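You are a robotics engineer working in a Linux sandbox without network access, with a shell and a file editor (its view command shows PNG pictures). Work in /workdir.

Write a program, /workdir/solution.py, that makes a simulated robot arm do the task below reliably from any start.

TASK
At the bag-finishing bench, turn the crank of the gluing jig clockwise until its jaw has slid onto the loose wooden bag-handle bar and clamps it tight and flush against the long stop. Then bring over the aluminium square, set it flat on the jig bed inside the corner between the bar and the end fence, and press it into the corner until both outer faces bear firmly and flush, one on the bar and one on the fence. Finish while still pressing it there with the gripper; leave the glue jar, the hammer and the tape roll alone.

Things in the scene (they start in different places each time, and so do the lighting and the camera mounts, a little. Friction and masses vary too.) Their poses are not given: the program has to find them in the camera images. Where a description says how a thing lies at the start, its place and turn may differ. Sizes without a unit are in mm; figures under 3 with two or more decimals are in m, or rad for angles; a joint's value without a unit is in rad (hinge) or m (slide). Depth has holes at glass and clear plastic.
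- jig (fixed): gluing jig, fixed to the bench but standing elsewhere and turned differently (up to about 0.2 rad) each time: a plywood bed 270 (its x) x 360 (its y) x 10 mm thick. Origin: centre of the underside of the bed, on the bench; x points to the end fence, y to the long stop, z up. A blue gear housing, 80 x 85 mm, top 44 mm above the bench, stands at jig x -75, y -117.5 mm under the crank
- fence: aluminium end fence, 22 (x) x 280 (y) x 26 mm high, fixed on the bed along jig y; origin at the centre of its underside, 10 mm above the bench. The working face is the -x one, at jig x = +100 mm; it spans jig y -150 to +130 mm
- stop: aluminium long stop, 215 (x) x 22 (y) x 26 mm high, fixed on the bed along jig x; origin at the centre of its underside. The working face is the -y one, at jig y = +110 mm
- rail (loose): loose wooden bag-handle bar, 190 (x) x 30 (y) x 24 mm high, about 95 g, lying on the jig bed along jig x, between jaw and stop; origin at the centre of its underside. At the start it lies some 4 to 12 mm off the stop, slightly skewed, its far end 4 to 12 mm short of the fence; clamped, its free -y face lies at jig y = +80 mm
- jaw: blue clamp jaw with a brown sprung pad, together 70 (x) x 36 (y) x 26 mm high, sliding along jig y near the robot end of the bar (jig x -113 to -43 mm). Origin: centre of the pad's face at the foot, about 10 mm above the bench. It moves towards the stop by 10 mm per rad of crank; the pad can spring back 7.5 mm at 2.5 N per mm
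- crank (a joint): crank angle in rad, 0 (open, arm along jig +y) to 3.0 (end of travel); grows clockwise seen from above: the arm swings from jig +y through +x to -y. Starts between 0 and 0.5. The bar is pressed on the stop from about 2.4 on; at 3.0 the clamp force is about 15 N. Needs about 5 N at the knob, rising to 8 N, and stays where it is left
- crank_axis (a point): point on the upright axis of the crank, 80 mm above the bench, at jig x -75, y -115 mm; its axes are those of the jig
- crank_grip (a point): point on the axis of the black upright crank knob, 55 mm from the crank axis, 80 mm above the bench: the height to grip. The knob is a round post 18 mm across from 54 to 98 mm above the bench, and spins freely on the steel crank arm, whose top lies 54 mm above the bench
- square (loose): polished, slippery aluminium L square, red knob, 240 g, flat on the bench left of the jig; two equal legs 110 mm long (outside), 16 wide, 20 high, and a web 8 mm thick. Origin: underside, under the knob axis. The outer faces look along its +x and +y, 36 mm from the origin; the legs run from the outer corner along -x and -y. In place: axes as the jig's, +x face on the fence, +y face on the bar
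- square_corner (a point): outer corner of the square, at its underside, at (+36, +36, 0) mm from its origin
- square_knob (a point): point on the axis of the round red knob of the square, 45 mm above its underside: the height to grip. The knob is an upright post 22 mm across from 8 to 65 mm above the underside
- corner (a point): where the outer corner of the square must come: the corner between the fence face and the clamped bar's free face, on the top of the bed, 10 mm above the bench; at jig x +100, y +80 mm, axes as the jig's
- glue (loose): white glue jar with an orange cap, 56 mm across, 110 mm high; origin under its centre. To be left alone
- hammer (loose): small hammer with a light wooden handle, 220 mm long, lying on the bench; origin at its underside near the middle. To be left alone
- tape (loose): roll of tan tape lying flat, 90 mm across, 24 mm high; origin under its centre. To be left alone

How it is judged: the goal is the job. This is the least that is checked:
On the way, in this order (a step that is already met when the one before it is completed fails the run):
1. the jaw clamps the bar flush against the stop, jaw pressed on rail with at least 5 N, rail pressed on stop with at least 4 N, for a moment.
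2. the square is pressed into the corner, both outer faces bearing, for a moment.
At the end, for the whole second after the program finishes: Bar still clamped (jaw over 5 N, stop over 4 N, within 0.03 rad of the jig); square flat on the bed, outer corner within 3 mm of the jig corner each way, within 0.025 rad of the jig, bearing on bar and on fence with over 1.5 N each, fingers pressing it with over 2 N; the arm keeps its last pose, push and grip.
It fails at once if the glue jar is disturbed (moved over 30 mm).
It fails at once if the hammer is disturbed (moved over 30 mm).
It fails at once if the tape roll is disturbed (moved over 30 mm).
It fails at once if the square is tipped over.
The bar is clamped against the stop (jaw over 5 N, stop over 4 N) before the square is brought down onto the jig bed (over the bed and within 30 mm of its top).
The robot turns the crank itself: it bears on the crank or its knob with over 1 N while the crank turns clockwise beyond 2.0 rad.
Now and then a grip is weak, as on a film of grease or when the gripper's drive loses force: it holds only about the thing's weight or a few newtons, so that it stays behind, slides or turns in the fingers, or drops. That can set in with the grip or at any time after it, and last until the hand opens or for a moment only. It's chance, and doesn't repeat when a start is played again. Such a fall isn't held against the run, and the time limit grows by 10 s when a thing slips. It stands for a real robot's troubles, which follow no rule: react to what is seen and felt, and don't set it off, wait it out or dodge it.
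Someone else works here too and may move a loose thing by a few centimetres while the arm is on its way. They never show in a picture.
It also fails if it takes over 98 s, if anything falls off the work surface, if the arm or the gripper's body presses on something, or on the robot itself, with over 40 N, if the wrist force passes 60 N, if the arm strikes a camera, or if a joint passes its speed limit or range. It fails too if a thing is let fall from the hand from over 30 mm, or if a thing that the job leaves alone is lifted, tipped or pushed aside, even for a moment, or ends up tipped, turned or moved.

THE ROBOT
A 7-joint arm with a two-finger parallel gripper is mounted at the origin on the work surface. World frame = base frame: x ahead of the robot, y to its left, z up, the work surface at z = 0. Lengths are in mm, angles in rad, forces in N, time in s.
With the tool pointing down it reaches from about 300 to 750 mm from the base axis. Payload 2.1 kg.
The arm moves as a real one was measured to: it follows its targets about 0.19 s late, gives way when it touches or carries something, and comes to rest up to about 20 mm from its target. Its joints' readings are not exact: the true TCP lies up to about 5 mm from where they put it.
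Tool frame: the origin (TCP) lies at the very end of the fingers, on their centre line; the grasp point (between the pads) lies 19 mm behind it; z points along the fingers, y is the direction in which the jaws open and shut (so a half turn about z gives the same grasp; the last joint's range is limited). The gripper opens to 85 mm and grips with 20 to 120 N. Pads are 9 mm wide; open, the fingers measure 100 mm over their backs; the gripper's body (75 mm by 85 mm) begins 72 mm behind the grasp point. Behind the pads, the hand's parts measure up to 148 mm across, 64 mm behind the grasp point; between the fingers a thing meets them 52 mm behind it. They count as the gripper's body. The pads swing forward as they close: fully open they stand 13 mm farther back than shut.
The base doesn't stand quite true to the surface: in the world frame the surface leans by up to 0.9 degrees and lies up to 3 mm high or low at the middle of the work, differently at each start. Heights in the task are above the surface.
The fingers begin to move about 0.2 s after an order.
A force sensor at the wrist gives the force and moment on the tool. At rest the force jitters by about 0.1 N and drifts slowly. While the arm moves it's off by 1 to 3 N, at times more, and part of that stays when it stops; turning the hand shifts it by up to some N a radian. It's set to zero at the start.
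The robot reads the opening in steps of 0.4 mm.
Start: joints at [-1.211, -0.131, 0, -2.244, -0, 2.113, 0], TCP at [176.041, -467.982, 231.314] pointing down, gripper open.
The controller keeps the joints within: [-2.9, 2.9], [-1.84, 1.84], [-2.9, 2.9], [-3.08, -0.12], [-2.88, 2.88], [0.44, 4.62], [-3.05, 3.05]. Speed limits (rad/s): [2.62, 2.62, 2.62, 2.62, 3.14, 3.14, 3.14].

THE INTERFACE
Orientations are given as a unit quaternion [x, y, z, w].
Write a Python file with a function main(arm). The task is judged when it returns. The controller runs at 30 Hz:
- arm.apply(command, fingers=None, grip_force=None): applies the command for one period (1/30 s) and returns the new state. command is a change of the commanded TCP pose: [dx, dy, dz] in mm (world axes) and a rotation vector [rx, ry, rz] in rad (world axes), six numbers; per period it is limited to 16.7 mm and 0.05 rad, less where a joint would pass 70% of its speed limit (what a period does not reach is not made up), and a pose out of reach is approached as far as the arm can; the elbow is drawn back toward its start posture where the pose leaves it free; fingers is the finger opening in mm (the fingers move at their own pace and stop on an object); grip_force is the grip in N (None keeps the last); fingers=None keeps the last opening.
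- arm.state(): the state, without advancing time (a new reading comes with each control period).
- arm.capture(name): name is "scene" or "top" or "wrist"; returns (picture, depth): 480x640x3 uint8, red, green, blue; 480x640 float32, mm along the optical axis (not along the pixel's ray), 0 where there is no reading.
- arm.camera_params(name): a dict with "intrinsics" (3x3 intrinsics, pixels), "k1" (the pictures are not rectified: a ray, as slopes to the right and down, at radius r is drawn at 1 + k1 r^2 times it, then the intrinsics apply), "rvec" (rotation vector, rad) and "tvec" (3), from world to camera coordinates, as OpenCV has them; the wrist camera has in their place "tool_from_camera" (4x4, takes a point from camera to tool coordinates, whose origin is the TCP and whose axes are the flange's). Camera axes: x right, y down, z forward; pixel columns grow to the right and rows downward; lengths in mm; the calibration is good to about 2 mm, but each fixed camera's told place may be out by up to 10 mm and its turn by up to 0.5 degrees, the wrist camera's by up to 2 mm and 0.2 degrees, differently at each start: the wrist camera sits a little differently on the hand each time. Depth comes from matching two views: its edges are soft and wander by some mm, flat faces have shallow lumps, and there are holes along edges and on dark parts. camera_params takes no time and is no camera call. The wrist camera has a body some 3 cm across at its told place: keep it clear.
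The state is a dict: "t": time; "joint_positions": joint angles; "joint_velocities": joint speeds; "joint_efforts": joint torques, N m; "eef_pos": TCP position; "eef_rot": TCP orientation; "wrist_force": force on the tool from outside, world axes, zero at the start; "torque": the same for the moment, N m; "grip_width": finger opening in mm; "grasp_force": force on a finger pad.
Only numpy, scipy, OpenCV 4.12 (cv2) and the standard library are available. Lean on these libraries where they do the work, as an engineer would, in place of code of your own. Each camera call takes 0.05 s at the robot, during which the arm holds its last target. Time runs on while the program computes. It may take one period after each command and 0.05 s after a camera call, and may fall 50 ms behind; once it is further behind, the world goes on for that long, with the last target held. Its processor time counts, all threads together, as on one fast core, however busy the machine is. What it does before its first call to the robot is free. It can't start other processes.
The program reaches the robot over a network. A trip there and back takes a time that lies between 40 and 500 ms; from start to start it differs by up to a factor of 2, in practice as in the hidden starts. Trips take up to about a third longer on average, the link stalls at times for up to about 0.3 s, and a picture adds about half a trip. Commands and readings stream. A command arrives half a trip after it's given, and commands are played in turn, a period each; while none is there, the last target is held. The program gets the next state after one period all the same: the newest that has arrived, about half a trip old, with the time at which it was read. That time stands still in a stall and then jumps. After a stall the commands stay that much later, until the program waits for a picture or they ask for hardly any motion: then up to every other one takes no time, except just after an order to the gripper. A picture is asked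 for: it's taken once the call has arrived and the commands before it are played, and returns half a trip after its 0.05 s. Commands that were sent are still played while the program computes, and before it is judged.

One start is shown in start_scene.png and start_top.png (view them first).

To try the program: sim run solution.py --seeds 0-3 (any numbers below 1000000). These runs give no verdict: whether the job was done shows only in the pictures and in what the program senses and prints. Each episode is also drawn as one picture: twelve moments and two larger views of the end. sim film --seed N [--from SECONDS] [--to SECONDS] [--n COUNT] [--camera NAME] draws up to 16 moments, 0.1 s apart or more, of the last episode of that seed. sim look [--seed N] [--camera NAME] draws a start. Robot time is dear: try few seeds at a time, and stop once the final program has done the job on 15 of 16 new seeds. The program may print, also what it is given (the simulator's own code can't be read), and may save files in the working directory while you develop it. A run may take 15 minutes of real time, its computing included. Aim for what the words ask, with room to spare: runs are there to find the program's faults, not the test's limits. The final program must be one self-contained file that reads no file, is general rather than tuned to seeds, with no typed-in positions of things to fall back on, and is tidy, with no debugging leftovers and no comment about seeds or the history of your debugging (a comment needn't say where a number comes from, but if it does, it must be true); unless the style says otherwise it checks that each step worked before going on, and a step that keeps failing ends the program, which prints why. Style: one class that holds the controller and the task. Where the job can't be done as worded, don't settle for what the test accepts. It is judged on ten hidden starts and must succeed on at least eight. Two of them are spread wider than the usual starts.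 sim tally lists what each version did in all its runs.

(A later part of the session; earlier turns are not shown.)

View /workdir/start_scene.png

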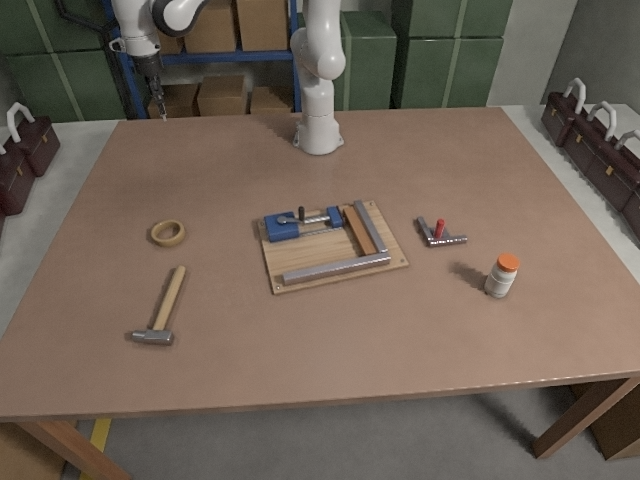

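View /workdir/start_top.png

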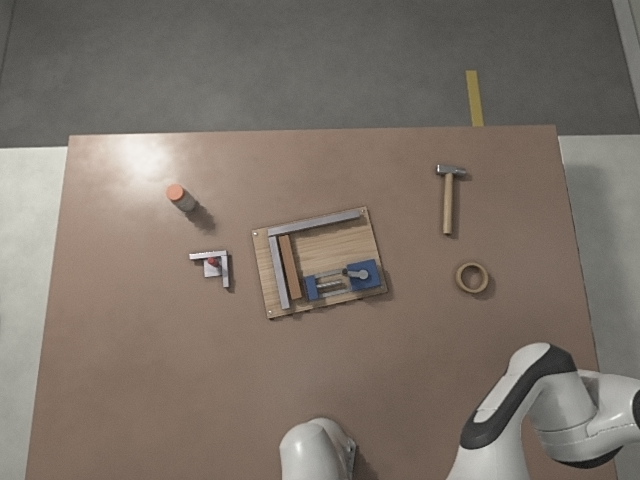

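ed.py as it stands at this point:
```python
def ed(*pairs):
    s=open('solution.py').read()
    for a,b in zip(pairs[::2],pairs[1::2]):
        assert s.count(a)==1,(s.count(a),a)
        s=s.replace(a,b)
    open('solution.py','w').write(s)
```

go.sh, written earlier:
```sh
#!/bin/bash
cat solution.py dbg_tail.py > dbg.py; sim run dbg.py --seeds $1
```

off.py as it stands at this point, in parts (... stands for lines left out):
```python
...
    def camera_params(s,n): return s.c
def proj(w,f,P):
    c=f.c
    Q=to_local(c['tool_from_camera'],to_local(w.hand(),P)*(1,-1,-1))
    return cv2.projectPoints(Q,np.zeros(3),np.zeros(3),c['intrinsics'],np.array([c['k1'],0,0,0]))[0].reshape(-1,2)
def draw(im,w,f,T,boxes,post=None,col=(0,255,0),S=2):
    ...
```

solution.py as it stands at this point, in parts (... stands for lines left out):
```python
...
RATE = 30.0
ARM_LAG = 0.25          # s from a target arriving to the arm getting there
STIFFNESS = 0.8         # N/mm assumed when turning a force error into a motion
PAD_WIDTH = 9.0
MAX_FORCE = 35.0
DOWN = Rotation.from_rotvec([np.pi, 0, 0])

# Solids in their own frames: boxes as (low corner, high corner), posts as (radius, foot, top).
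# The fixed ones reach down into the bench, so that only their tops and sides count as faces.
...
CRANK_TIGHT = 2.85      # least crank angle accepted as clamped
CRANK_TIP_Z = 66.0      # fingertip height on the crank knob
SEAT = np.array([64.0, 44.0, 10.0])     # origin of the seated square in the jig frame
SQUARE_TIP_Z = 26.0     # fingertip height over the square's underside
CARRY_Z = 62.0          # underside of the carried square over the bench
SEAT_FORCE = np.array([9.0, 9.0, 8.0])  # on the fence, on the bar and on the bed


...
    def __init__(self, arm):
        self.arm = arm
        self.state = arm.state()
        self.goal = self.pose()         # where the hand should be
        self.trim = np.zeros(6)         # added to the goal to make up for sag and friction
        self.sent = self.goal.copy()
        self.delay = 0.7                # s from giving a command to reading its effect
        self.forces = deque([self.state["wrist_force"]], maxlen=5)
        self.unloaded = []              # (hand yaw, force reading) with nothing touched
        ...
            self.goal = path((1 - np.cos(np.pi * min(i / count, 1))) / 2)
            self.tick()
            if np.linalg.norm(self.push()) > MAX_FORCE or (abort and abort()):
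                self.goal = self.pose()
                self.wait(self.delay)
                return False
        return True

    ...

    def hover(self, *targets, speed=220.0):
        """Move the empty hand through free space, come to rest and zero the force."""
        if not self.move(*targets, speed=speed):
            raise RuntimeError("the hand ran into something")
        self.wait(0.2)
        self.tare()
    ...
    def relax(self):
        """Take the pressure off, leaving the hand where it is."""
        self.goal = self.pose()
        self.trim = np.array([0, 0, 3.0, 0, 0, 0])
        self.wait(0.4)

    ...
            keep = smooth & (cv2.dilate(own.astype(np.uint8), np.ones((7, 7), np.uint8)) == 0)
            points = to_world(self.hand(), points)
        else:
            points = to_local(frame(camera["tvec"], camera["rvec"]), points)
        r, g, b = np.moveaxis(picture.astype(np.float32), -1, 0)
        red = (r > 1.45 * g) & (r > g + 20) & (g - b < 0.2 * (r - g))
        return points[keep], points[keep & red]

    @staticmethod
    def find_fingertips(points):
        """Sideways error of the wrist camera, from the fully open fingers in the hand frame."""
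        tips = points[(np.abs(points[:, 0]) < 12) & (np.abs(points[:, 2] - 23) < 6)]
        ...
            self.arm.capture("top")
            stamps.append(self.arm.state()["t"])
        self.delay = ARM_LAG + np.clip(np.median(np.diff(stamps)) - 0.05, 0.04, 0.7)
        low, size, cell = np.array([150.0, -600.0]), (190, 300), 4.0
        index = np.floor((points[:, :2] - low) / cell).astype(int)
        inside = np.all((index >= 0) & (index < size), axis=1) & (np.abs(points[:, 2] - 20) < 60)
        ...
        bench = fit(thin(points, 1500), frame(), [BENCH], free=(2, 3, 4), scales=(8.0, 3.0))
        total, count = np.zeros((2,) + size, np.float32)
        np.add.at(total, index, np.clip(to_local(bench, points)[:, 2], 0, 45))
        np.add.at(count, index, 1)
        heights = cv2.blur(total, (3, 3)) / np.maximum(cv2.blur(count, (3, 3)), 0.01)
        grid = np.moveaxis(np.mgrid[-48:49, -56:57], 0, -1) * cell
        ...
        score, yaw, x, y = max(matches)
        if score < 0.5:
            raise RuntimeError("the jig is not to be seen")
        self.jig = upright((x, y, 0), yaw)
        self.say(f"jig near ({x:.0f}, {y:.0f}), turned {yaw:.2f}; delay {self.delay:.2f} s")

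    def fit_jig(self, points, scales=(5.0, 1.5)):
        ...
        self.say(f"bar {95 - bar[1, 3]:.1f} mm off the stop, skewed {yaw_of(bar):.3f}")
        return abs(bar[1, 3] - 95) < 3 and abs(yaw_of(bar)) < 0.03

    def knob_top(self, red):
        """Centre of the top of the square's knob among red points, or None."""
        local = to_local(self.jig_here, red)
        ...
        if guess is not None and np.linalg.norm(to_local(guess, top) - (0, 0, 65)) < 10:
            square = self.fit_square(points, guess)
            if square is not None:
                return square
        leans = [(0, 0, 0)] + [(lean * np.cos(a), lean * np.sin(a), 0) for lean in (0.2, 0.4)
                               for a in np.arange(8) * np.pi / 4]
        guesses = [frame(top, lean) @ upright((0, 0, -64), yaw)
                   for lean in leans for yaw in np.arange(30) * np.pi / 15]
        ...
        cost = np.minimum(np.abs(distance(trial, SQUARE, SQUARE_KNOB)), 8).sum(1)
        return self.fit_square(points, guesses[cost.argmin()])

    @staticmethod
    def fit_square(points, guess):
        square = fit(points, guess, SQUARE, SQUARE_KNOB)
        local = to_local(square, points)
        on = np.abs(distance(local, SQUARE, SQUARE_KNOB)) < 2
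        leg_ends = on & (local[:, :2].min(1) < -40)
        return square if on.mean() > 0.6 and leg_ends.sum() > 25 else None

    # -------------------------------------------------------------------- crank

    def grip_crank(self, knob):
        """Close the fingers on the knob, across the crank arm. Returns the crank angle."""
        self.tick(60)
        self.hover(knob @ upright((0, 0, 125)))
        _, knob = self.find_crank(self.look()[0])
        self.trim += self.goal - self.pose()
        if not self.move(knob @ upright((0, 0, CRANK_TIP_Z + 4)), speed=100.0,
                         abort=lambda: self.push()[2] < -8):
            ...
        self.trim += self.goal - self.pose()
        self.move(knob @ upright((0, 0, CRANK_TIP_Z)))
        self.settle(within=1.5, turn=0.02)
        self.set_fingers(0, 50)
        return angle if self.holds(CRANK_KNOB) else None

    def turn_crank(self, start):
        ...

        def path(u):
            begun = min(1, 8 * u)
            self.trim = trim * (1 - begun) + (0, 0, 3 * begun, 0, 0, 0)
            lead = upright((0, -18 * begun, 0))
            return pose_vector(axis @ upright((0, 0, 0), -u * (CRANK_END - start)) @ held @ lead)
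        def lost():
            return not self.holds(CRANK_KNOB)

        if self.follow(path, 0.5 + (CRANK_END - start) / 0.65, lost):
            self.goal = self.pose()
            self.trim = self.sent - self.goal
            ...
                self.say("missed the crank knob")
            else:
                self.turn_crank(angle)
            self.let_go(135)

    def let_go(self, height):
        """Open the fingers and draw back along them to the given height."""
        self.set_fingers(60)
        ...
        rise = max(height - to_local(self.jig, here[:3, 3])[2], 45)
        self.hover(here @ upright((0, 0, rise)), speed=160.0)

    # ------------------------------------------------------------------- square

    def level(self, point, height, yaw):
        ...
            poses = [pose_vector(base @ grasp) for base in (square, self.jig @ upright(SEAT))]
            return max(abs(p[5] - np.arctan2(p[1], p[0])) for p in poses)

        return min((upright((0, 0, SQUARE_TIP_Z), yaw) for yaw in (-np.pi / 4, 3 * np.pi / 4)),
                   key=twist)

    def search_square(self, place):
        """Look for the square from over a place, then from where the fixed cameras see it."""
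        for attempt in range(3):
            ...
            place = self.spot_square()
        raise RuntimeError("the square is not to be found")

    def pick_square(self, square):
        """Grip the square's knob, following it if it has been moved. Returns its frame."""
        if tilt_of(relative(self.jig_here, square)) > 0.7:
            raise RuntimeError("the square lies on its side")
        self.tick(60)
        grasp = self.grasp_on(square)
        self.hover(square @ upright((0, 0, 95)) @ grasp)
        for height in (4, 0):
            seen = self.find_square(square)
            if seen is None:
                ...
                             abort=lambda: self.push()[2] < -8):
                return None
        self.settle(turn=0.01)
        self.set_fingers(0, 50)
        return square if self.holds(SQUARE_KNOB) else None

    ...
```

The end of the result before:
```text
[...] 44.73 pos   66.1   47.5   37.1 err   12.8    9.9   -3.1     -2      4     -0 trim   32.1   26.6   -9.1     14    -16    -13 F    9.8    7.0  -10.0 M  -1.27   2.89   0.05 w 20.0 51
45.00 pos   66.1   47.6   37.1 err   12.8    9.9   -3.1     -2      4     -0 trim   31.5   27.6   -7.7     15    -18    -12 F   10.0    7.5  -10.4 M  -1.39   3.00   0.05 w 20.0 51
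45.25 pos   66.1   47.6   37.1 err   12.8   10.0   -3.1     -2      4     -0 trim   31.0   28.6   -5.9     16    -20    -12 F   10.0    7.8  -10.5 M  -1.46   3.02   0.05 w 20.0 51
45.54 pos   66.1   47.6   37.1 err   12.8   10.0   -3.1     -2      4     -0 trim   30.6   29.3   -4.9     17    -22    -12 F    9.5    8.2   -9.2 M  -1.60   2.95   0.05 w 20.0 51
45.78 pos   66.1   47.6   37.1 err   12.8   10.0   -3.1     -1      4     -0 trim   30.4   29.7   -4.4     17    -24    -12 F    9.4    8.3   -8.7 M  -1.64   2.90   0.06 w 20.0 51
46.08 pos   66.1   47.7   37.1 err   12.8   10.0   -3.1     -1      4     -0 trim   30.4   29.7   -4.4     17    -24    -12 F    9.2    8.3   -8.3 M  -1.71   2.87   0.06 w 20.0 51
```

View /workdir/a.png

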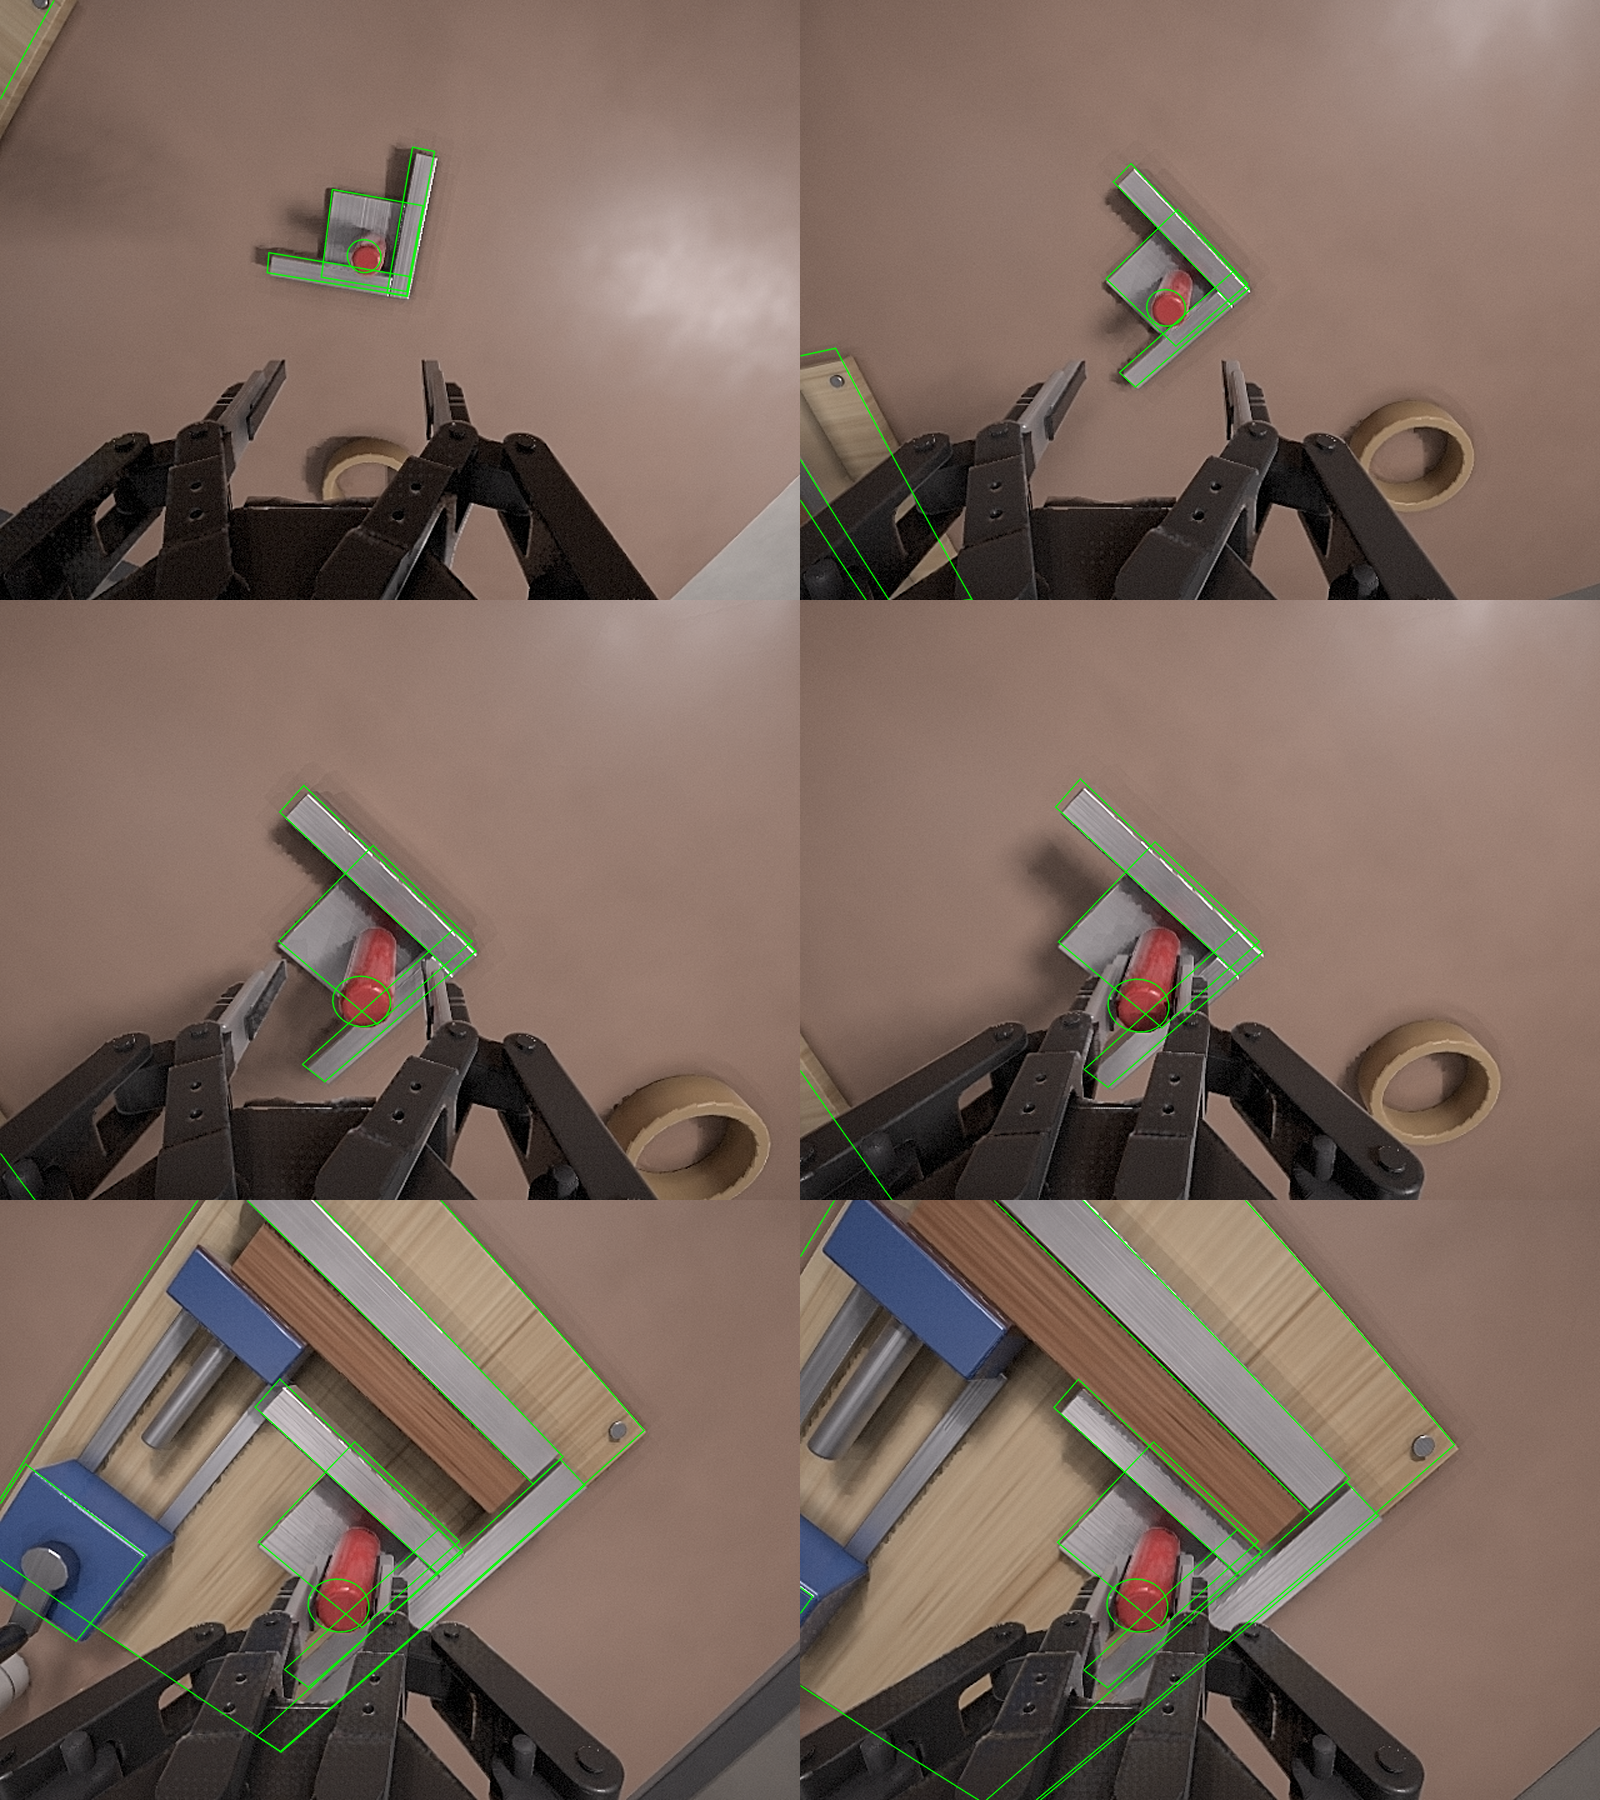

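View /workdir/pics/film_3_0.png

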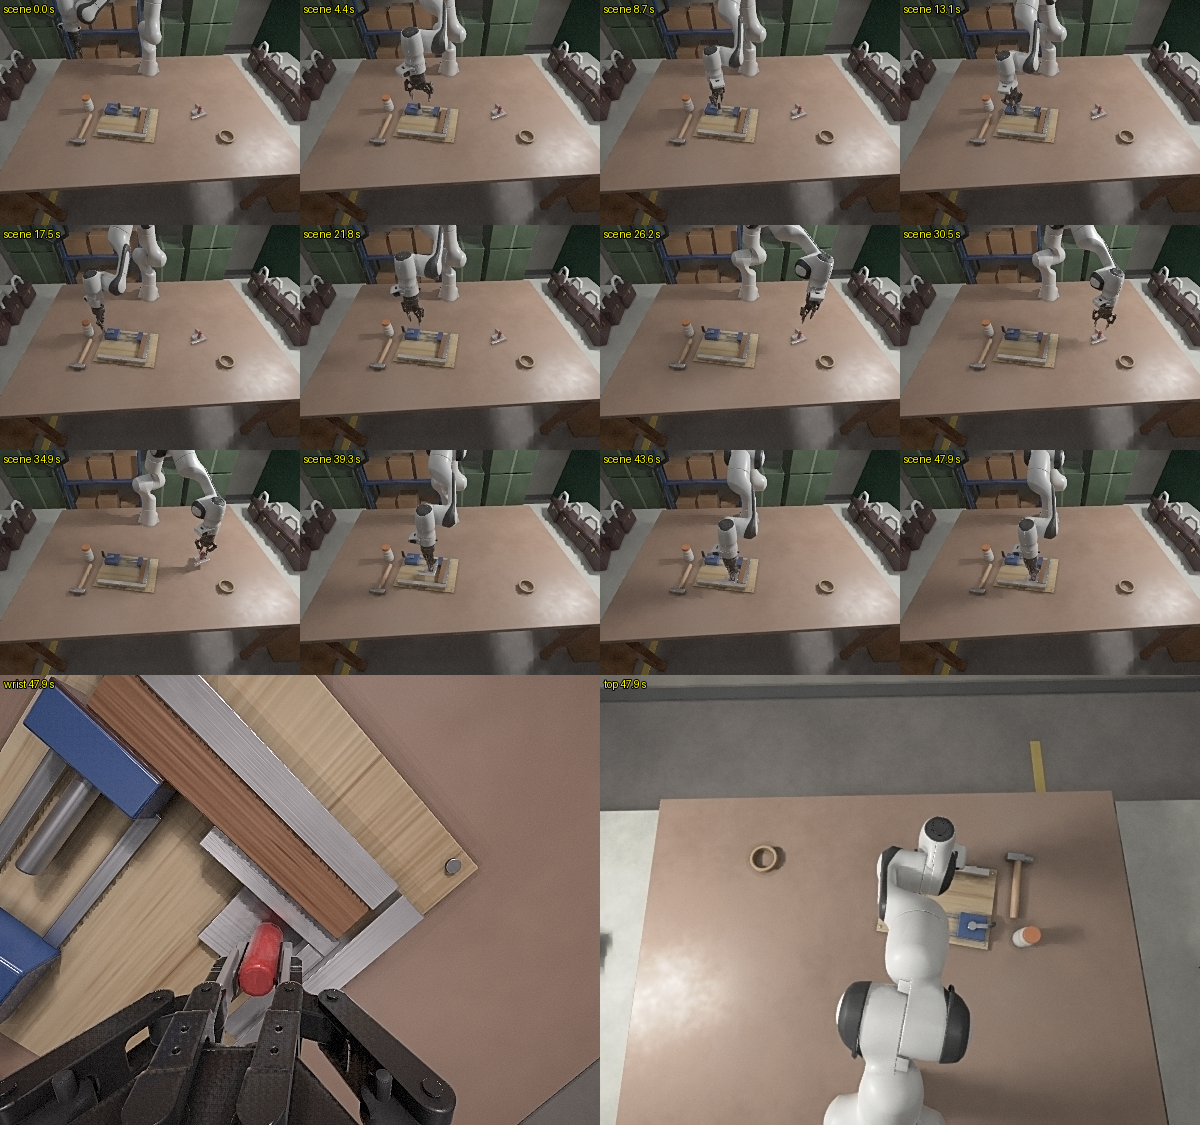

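```bash
cd /workdir; python3 - <<'E'
from ed import ed
s=open('solution.py').read()
def between(a,b): return s[s.index(a):s.index(b)]
ed('CARRY_Z = 62.0 ','CARRY_Z = 72.0 ',
'SEAT_FORCE = np.array([9.0, 9.0, 8.0])  # on the fence, on the bar and on the bed',
'''# Push towards fence, bar and bed; friction takes up to half of the first two.
SEAT_FORCE = np.array([14.0, 14.0, 6.0])''',
'''            points = to_local(frame(camera["tvec"], camera["rvec"]), points)
''','''            points = to_local(frame(camera["tvec"], camera["rvec"]), points)
            keep &= np.all((points > WORK_AREA[0]) & (points < WORK_AREA[1]), axis=-1)
            bench = fit(thin(points[keep], 1500), frame(), [BENCH], free=(2, 3, 4), scales=(8.0, 3.0))
            points = to_local(bench, points)
''',
'''DOWN = Rot''','''WORK_AREA = np.array([(150, -600, -40), (910, 600, 150)])     # searched with the fixed cameras
DOWN = Rot''',
between('        low, size, cell =','        np.add.at(count'),
'''        low, cell = WORK_AREA[0, :2], 4.0
        size = ((WORK_AREA[1, :2] - low) / cell).astype(int)
        index = tuple(np.clip((points[:, :2] - low) // cell, 0, size - 1).astype(int).T)
        total, count = np.zeros((2, *size), np.float32)
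        np.add.at(total, index, np.clip(points[:, 2], 0, 45))
''',
'''        self.jig = upright((x, y, 0), yaw)
''','''        self.jig = self.jig_here = upright((x, y, 0), yaw)
        off_jig = distance(to_local(self.jig, points) * (1, 1, 0), [BED]) > 10
        self.tall = thin(points[off_jig & (points[:, 2] > CARRY_Z - 15), :2], 300)
''',
between('    def knob_top(','    @staticmethod\n    def fit_square'),
'''    def square_points(self, points, red, jig):
        """The top of the square's knob and the loose points around it; None if it isn't seen."""
        red = thin(red[np.abs(to_local(jig, red)[:, 2] - 100) < 58], 400)
        if len(red) < 4:
            return None
        close = np.linalg.norm(red[:, None, :2] - red[:, :2], axis=-1) < 25
        red = red[close[close.sum(1).argmax()]]
        top = red[red[:, 2] > np.percentile(red[:, 2], 90) - 5].mean(0)
        points = thin(points[np.linalg.norm(points - top, axis=1) < 115], 12000)
        fixed = JIG + (BENCH, CLAMPED_BAR, CLAMP_DRIVE)
        points = points[distance(to_local(jig, points), fixed) > 3.5][:1500]
        return (top, points) if len(points) > 100 else None

    @staticmethod
    def guess_square(top, points):
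        """The best of many turns and leans of the square about the top of its knob."""
        leans = [(0, 0, 0)] + [(lean * np.cos(a), lean * np.sin(a), 0) for lean in (0.2, 0.4)
                               for a in np.arange(8) * np.pi / 4]
        guesses = [frame(top, lean) @ upright((0, 0, 1 - SQUARE_KNOB[2]), yaw)
                   for lean in leans for yaw in np.arange(30) * np.pi / 15]
        trial = np.array([to_local(guess, points[:200]) for guess in guesses])
        cost = np.minimum(np.abs(distance(trial, SQUARE, SQUARE_KNOB)), 8).sum(1)
        return guesses[cost.argmin()]

    def spot_square(self):
        """Rough, level frame of the square from the fixed cameras, or None."""
        jig = upright((*self.jig[:2, 3], 0), yaw_of(self.jig))
        for name in ("top", "scene"):
            seen = self.square_points(*self.cloud(name), jig)
            if seen is not None:
                square = fit(seen[1], self.guess_square(*seen), SQUARE, SQUARE_KNOB, scales=(4.0,))
                return upright((*square[:2, 3], max(square[2, 3], 0)), yaw_of(square))
        return None

    def find_square(self, guess=None):
        """Frame of the square in a new wrist picture, or None if it isn't seen well."""
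        points, red = self.look()
        seen = self.square_points(points, red, self.jig_here)
        if seen is None:
            return None
        top, points = seen
        if guess is not None and np.linalg.norm(to_local(guess, top) - (0, 0, SQUARE_KNOB[2])) < 10:
            square = self.fit_square(points, guess)
            if square is not None:
                return square
        return self.fit_square(points, self.guess_square(top, points))

''',
'''        _, knob = self.find_crank(self.look()[0])
        self.trim += self.goal - self.pose()
''','''        _, knob = self.find_crank(self.look()[0])
''',
'(CRANK_END - start) / 0.65','(CRANK_END - start) / 0.75',
'self.let_go(135)','self.let_go(60, 135)',
between('    def let_go(','    # ------------------------------------------------------------------- square'),
'''    def let_go(self, opening, height):
        """Open the fingers and draw back along them to at least the given height."""
        self.set_fingers(opening)
        here = pose_frame(self.goal)
        rise = max(height - to_local(self.jig, here[:3, 3])[2], 45)
        self.hover(here @ upright((0, 0, rise)), speed=160.0)
        self.tick(OPENING)

''',
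'self.let_go(60, 135)','self.let_go(OPENING, 135)',
'''across the crank arm. Returns the crank angle."""
        self.tick(60)''','''across the crank arm. Returns the crank angle."""
        self.tick(OPENING)''',
'''PAD_WIDTH = 9.0
''','''PAD_WIDTH = 9.0
OPENING = 60.0          # of the fingers on their way to a knob
GRIP = 50.0
''',
'''        self.set_fingers(0, 50)
        return angle''','''        self.set_fingers(0, GRIP)
        return angle''',
between('    def search_square(','def main('),
'''    def approach_square(self, square):
        """Get the hand over the square, following it if it has been moved. Returns its frame."""
        for _ in range(6):
            if square is None:
                square = self.spot_square()
            if square is None:
                self.hover(self.jig @ upright((-100, -200, 260)))
                square = self.spot_square()
            if square is None:
                break
            if tilt_of(square) > 0.7:
                raise RuntimeError("the square lies on its side")
            self.hover(square @ upright((0, 0, 100)) @ self.grasp_on(square))
            expected, square = square, self.find_square(square)
            if square is not None:
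                self.say(f"square at {square[:3, 3].round(1)}, turned {yaw_of(square):.2f}, "
                         f"tilted {tilt_of(square):.2f}")
                if self.agree(expected, square, 20, 0.3):
                    return square
        raise RuntimeError("the square is not to be found")

    @staticmethod
    def agree(first, second, apart, turned):
        change = relative(first, second)
        return (np.linalg.norm(change[:2, 3]) < apart
                and Rotation.from_matrix(change[:3, :3]).magnitude() < turned)

    def pick_square(self, square):
        """Go down and grip the square's knob. Returns the square's frame, None after a miss."""
        def touches():
            return self.push()[2] < -8

        grasp = min((grasp for grasp in GRASPS), key=lambda grasp: -np.trace(
            relative(square @ grasp, self.hand())[:3, :3]))
        if not self.move(square @ upright((0, 0, 5)) @ grasp, speed=110.0, abort=touches):
            return None
        seen = self.find_square(square)
        if seen is None or not self.agree(square, seen, 12, 0.25):
            return None
        self.trim += self.goal - self.pose()
        self.move(seen @ grasp, abort=touches)
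        self.settle(turn=0.01)
        self.set_fingers(0, GRIP)
        return seen if self.holds(SQUARE_KNOB) else None

    def measure_grasp(self, grasp):
        """The hand's frame in the square's frame as it is now; None if the square is gone."""
        if not self.holds(SQUARE_KNOB):
            return None
        square = self.find_square(self.hand() @ np.linalg.inv(grasp))
        return None if square is None else relative(square, self.hand())

    def check_grasp(self, grasp):
        """The same, but None too if the square has slid or turned much in the fingers."""
        seen = self.measure_grasp(grasp)
        if seen is None:
            return None
        self.say(f"grasp at {seen[:3, 3].round(1)}, tilt {tilt_of(seen):.3f}, yaw {yaw_of(seen):.3f}")
        firm = (abs(seen[2, 3] - SQUARE_TIP_Z) < 8 and tilt_of(seen) < 0.08
                and self.agree(grasp, seen, 6, 0.25))
        return seen if firm else None

    def detour(self, start, end):
        """Points to pass between two places so that hand and square stay off tall things."""
        def clearance(*corners):
            path = np.vstack([np.linspace(a, b, 20) for a, b in zip(corners, corners[1:])])
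            return np.linalg.norm(path[:, None, :2] - self.tall, axis=-1).min(initial=np.inf)

        wanted = min(115, clearance(start, start) - 3, clearance(end, end) - 3)
        if clearance(start, end) >= wanted:
            return []
        along = end - start
        across = np.cross(along, (0, 0, 1)) / np.linalg.norm(along)
        for side in sorted(range(-200, 201, 25), key=abs):
            for share in (0.5, 0.25, 0.0):
                via = start + share * along + side * across
                if 320 < np.hypot(*via[:2]) < 720 and clearance(start, via, end) >= wanted:
                    return [via]
        return [start + (0, 0, 75), end + (0, 0, 75)]

    def carry_square(self, square):
        """Lift the square and bring it over its seat. Returns the grasp, None after a slip."""
        def lost():
            return not self.holds(SQUARE_KNOB) or np.linalg.norm(self.push()) > 15

        grasp = relative(square, self.hand())
        on_jig = relative(self.jig_here @ upright(SEAT), square)
        if self.agree(upright((-12, -12, 0)), on_jig, 22, 0.15) and on_jig[2, 3] < 3:
            return self.check_grasp(grasp)
        lifted = self.level(square[:3, 3], CARRY_Z, yaw_of(square)) @ grasp
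        if not self.move(lifted, speed=100.0, abort=lost):
            return None
        grasp = self.check_grasp(grasp)
        if grasp is None:
            return None
        self.trim = np.array([0, 0, self.trim[2] + 0.7 * (self.goal - self.pose())[2], 0, 0, 0])
        over = self.jig @ upright((*(SEAT[:2] - SET_DOWN_GAP), CARRY_Z)) @ grasp
        first, last = self.goal, pose_vector(over)
        vias = self.detour(first[:3], last[:3])
        yaws = np.linspace(first[5], last[5], len(vias) + 2)[1:]
        if not self.move(*map(upright, vias, yaws), over, speed=170.0, abort=lost):
            return None
        self.wait(0.2)
        grasp = self.check_grasp(grasp)
        self.zero = self.zero - self.push() * (1, 1, 0)
        return grasp

    def seat_square(self, grasp):
        """Set the square on the bed and press it into the corner. True once it is seated."""
        def lost():
            return not self.holds(SQUARE_KNOB)

        axes = self.jig_here[:3, :3].T * np.array([[1], [1], [-1]])
        landing = self.jig_here @ upright(SEAT + (-SET_DOWN_GAP, -SET_DOWN_GAP, 2))
        self.trim = np.array([0, 0, 4.0, 0, 0, 0])
        if not self.move(landing @ grasp, speed=80.0, abort=lambda: lost() or self.push()[2] < -8):
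            return False
        self.press(axes[2], [2.5], 1.5, 4.0, lost)
        for _ in range(3):
            self.press(axes, SEAT_FORCE, 1.5, 6.0, lost)
            self.wait(self.delay)
            grasp = self.measure_grasp(grasp)
            if grasp is None:
                return False
            square = relative(self.jig_here, self.hand() @ np.linalg.inv(grasp))
            miss = to_world(square, CORNER) - SEAT - CORNER
            self.wait(0.2)
            bearing = axes @ self.push()
            self.say(f"corner off by {miss.round(1)}, turned {yaw_of(square):.3f}, "
                     f"tilted {tilt_of(square):.3f}, pushing {bearing.round(1)}, "
                     f"fingertips at {grasp[:3, 3].round(1)}")
            if (np.abs(miss).max() < 2.5 and abs(yaw_of(square)) < 0.018 and tilt_of(square) < 0.016
                    and np.all(bearing > SEAT_FORCE - 3.5) and not lost()):
                return True
            if np.abs(miss).max() > 6 or tilt_of(grasp) > 0.1:
                return False
            goal = pose_vector(self.jig_here @ upright(SEAT) @ grasp)
            self.trim[:3] += (self.goal - goal)[:3]
            self.goal = goal
        return False

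    def put_down(self):
        """Lower whatever is still in the fingers until it rests, then let go."""
        def empty():
            return not 10 < self.state["grip_width"] < 32

        rests = self.push()[2] < -2
        self.relax()
        if not (empty() or rests):
            self.move(self.level(self.goal[:3], SQUARE_TIP_Z - 5, self.goal[5]), speed=35.0,
                      abort=lambda: empty() or self.push()[2] < -2.5)
            self.relax()
        self.let_go(OPENING if empty() else 40, 130)

    def place_square(self, square):
        self.tick(OPENING)
        for _ in range(6):
            square = self.pick_square(self.approach_square(square))
            grasp = None if square is None else self.carry_square(square)
            if grasp is not None and self.seat_square(grasp):
                return
            self.say("the square was missed, slipped or did not seat; taking it afresh")
            self.put_down()
            square = self.find_square()
        raise RuntimeError("the square could not be seated")

    def run(self):
        self.wait(0.2)
        self.tare()
        self.survey()
        square = self.spot_square()
        self.clamp_bar()
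        self.place_square(square)
        self.say("done: the bar is clamped and the square is pressed into the corner")


''',
'''        return min((upright((0, 0, SQUARE_TIP_Z), yaw) for yaw in (-np.pi / 4, 3 * np.pi / 4)),
                   key=twist)
''','''        return min((upright((0, 0, SQUARE_TIP_Z), yaw) for yaw in (-np.pi / 4, 3 * np.pi / 4)),
                   key=twist)
''',
'''        grasp = min((grasp for grasp in GRASPS), key=lambda grasp: -np.trace(
            relative(square @ grasp, self.hand())[:3, :3]))
''','',
'def pick_square(self, square):','def pick_square(self, square, grasp):',
'''            self.hover(square @ upright((0, 0, 100)) @ self.grasp_on(square))
''','''            grasp = self.grasp_on(square)
            self.hover(square @ upright((0, 0, 100)) @ grasp)
''',
'''0.3):
                    return square
''','''0.3):
                    return square, grasp
''',
'following it if it has been moved. Returns its frame."""','following it if it is moved: its frame and the grasp."""',
'self.pick_square(self.approach_square(square))','self.pick_square(*self.approach_square(square))',
'''SQUARE_TIP_Z = ''','''CORNER = np.array([36.0, 36.0, 0.0])    # outer corner of the square in its own frame
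SET_DOWN_GAP = 12.0     # left to fence and bar while lowering the square
SQUARE_TIP_Z = ''',
'''                self.goal = self.pose()
                self.wait(self.delay)
''','''                self.goal = self.pose()
                self.trim = np.array([0, 0, 3.0, 0, 0, 0])
                self.wait(self.delay)
''',
'''        if not self.move(*targets, speed=speed):
            raise''','''        self.trim = np.array([0, 0, 3.0, 0, 0, 0])
        if not self.move(*targets, speed=speed):
            raise''',
)
s=open('solution.py').read()
s=s.replace('self.trim = np.array([0, 0, 3.0, 0, 0, 0])','self.trim = SAG.copy()').replace('self.trim = np.array([0, 0, 4.0, 0, 0, 0])','self.trim = SAG.copy()').replace('(0, 0, 3 * begun, 0, 0, 0)','SAG * begun')
s=s.replace('MAX_FORCE = 35.0\n','SAG = np.array([0, 0, 3.0, 0, 0, 0])    # trim for the hand in free space\nMAX_FORCE = 35.0\n')
open('solution.py','w').write(s)
E
sed -i "s/to_local(w.hand(),P)\*(1,-1,-1)/(to_local(w.hand(),P)+w.camera_offset)*(1,-1,-1)/" off.py; ./go.sh 1-4
```

```text
seed 1: ran (48.21 s, 2.13 s of it while the program computed)
  peaks (forces smoothed over 0.04 s; joint_speed as a share of its limit): {'wrist_N': 22.21, 'joint_speed': 0.4}
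  printed:
      0.3 s  jig near (584, -10), turned 0.18; delay 0.39 s
      5.2 s  jig at [587.8 -32.3  -2.4], turned 0.185
      5.2 s  crank at 0.28
     17.8 s  crank let go, pushing [-13.4  -5.5   2.3]
     23.1 s  jig at [587.6 -32.8  -2.4], turned 0.185
     23.1 s  crank at 3.01
     23.1 s  bar -0.7 mm off the stop, skewed 0.005
     27.0 s  square at [460.2 428.7  -0.8], turned 0.43, tilted 0.02
     28.3 s  square at [459.9 428.5  -1. ], turned 0.43, tilted 0.02
     33.9 s  grasp at [ 0.7  0.5 26.5], tilt 0.002, yaw -0.786
     37.7 s  grasp at [ 0.6  0.4 26.5], tilt 0.002, yaw -0.785
     46.8 s  corner off by [ 0.4  1.2 -0. ], turned -0.005, tilted 0.010, pushing [15.3 13.7  6.1], fingertips at [ 0.7  0.9 26.5]
     46.8 s  done: the bar is clamped and the square is pressed into the corner
    data/r1883.pkl [ 2.8958225  -0.47882637  0.        ]
seed 2: ran (46.69 s, 2.15 s of it while the program computed)
  peaks (forces smoothed over 0.04 s; joint_speed as a share of its limit): {'wrist_N': 23.01, 'joint_speed': 0.4}; upsets: ['square was moved 19 mm at 25.9 s']
  printed:
      0.4 s  jig near (612, -94), turned -0.18; delay 0.38 s
      5.1 s  jig at [ 598.9 -103.    -2.8], turned -0.159
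      5.1 s  crank at 0.12
     17.8 s  crank let go, pushing [-14.5  -0.8   3.3]
     23.3 s  jig at [ 598.7 -103.    -2.9], turned -0.159
     23.3 s  crank at 3.00
     23.3 s  bar -0.5 mm off the stop, skewed 0.001
     27.3 s  square at [530.  400.8   2.6], turned -0.39, tilted 0.01
     28.6 s  square at [529.5 400.8   2.4], turned -0.38, tilted 0.01
     34.5 s  grasp at [ 0.4  0.1 24.6], tilt 0.002, yaw -0.785
     38.7 s  grasp at [ 0.6  0.1 24.7], tilt 0.001, yaw -0.786
     45.3 s  corner off by [ 0.4  1.  -0.2], turned -0.005, tilted 0.007, pushing [13.5 13.2  6.1], fingertips at [ 1.   0.3 24.7]
     45.3 s  done: the bar is clamped and the square is pressed into the corner
    data/r1883.pkl [3.47848207 0.86233071 0.        ]
seed 3: ran (46.59 s, 2.12 s of it while the program computed)
  peaks (forces smoothed over 0.04 s; joint_speed as a share of its limit): {'wrist_N': 20.96, 'joint_speed': 0.39}; upsets: ['square was moved 25 mm at 23.8 s']
  printed:
      0.4 s  jig near (532, -90), turned 0.02; delay 0.38 s
      4.7 s  jig at [528.8 -90.8  -3.3], turned 0.039
      4.7 s  crank at 0.36
     16.9 s  crank let go, pushing [-13.9  -3.8   2.6]
     22.4 s  jig at [529.  -90.8  -3.3], turned 0.036
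     22.4 s  crank at 2.99
     22.4 s  bar -0.6 mm off the stop, skewed 0.006
     25.4 s  square at [438.  277.5  -3.4], turned 2.12, tilted 0.02
     26.8 s  square at [438.6 277.4  -3.1], turned 2.11, tilted 0.02
     33.4 s  grasp at [ 0.3  0.2 26.1], tilt 0.002, yaw -0.794
     38.1 s  grasp at [ 0.4  0.2 26.1], tilt 0.002, yaw -0.795
     45.2 s  corner off by [ 0.   1.2 -0.1], turned -0.002, tilted 0.007, pushing [13.8 13.7  6. ], fingertips at [ 0.9  0.8 26.1]
     45.2 s  done: the bar is clamped and the square is pressed into the corner
    data/r1883.pkl [1.66384666 0.76869629 0.        ]
seed 4: ran (42.14 s, 2.23 s of it while the program computed)
  peaks (forces smoothed over 0.04 s; joint_speed as a share of its limit): {'wrist_N': 23.34, 'joint_speed': 0.47}
  printed:
      0.4 s  jig near (548, 50), turned -0.18; delay 0.37 s
      5.4 s  jig at [551.2  42.3   0.6], turned -0.159
      5.4 s  crank at 0.45
     16.9 s  crank let go, pushing [-14.8  -1.    5.6]
     22.2 s  jig at [550.9  41.5   0.6], turned -0.159
     22.2 s  crank at 3.00
     22.2 s  bar -0.9 mm off the stop, skewed -0.006
     24.9 s  square at [515.8 307.3   0.1], turned -1.93, tilted 0.01
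     30.7 s  grasp at [-0.1  0.3 26.2], tilt 0.005, yaw 2.340
     34.1 s  grasp at [ 0.2  0.5 26.2], tilt 0.004, yaw 2.343
     40.7 s  corner off by [ 1.8 -1.8 -0.2], turned -0.002, tilted 0.005, pushing [13.2 13.3  6. ], fingertips at [ 0.6  0.6 26.2]
     40.7 s  done: the bar is clamped and the square is pressed into the corner
    data/r1883.pkl [1.25920775 0.78820626 0.        ]
seed 1 drawn, picture: /workdir/pics/film_7_1.png
seed 2 drawn, picture: /workdir/pics/film_7_2.png
seed 3 drawn, picture: /workdir/pics/film_7_3.png
seed 4 drawn, picture: /workdir/pics/film_7_4.png
4 run
```

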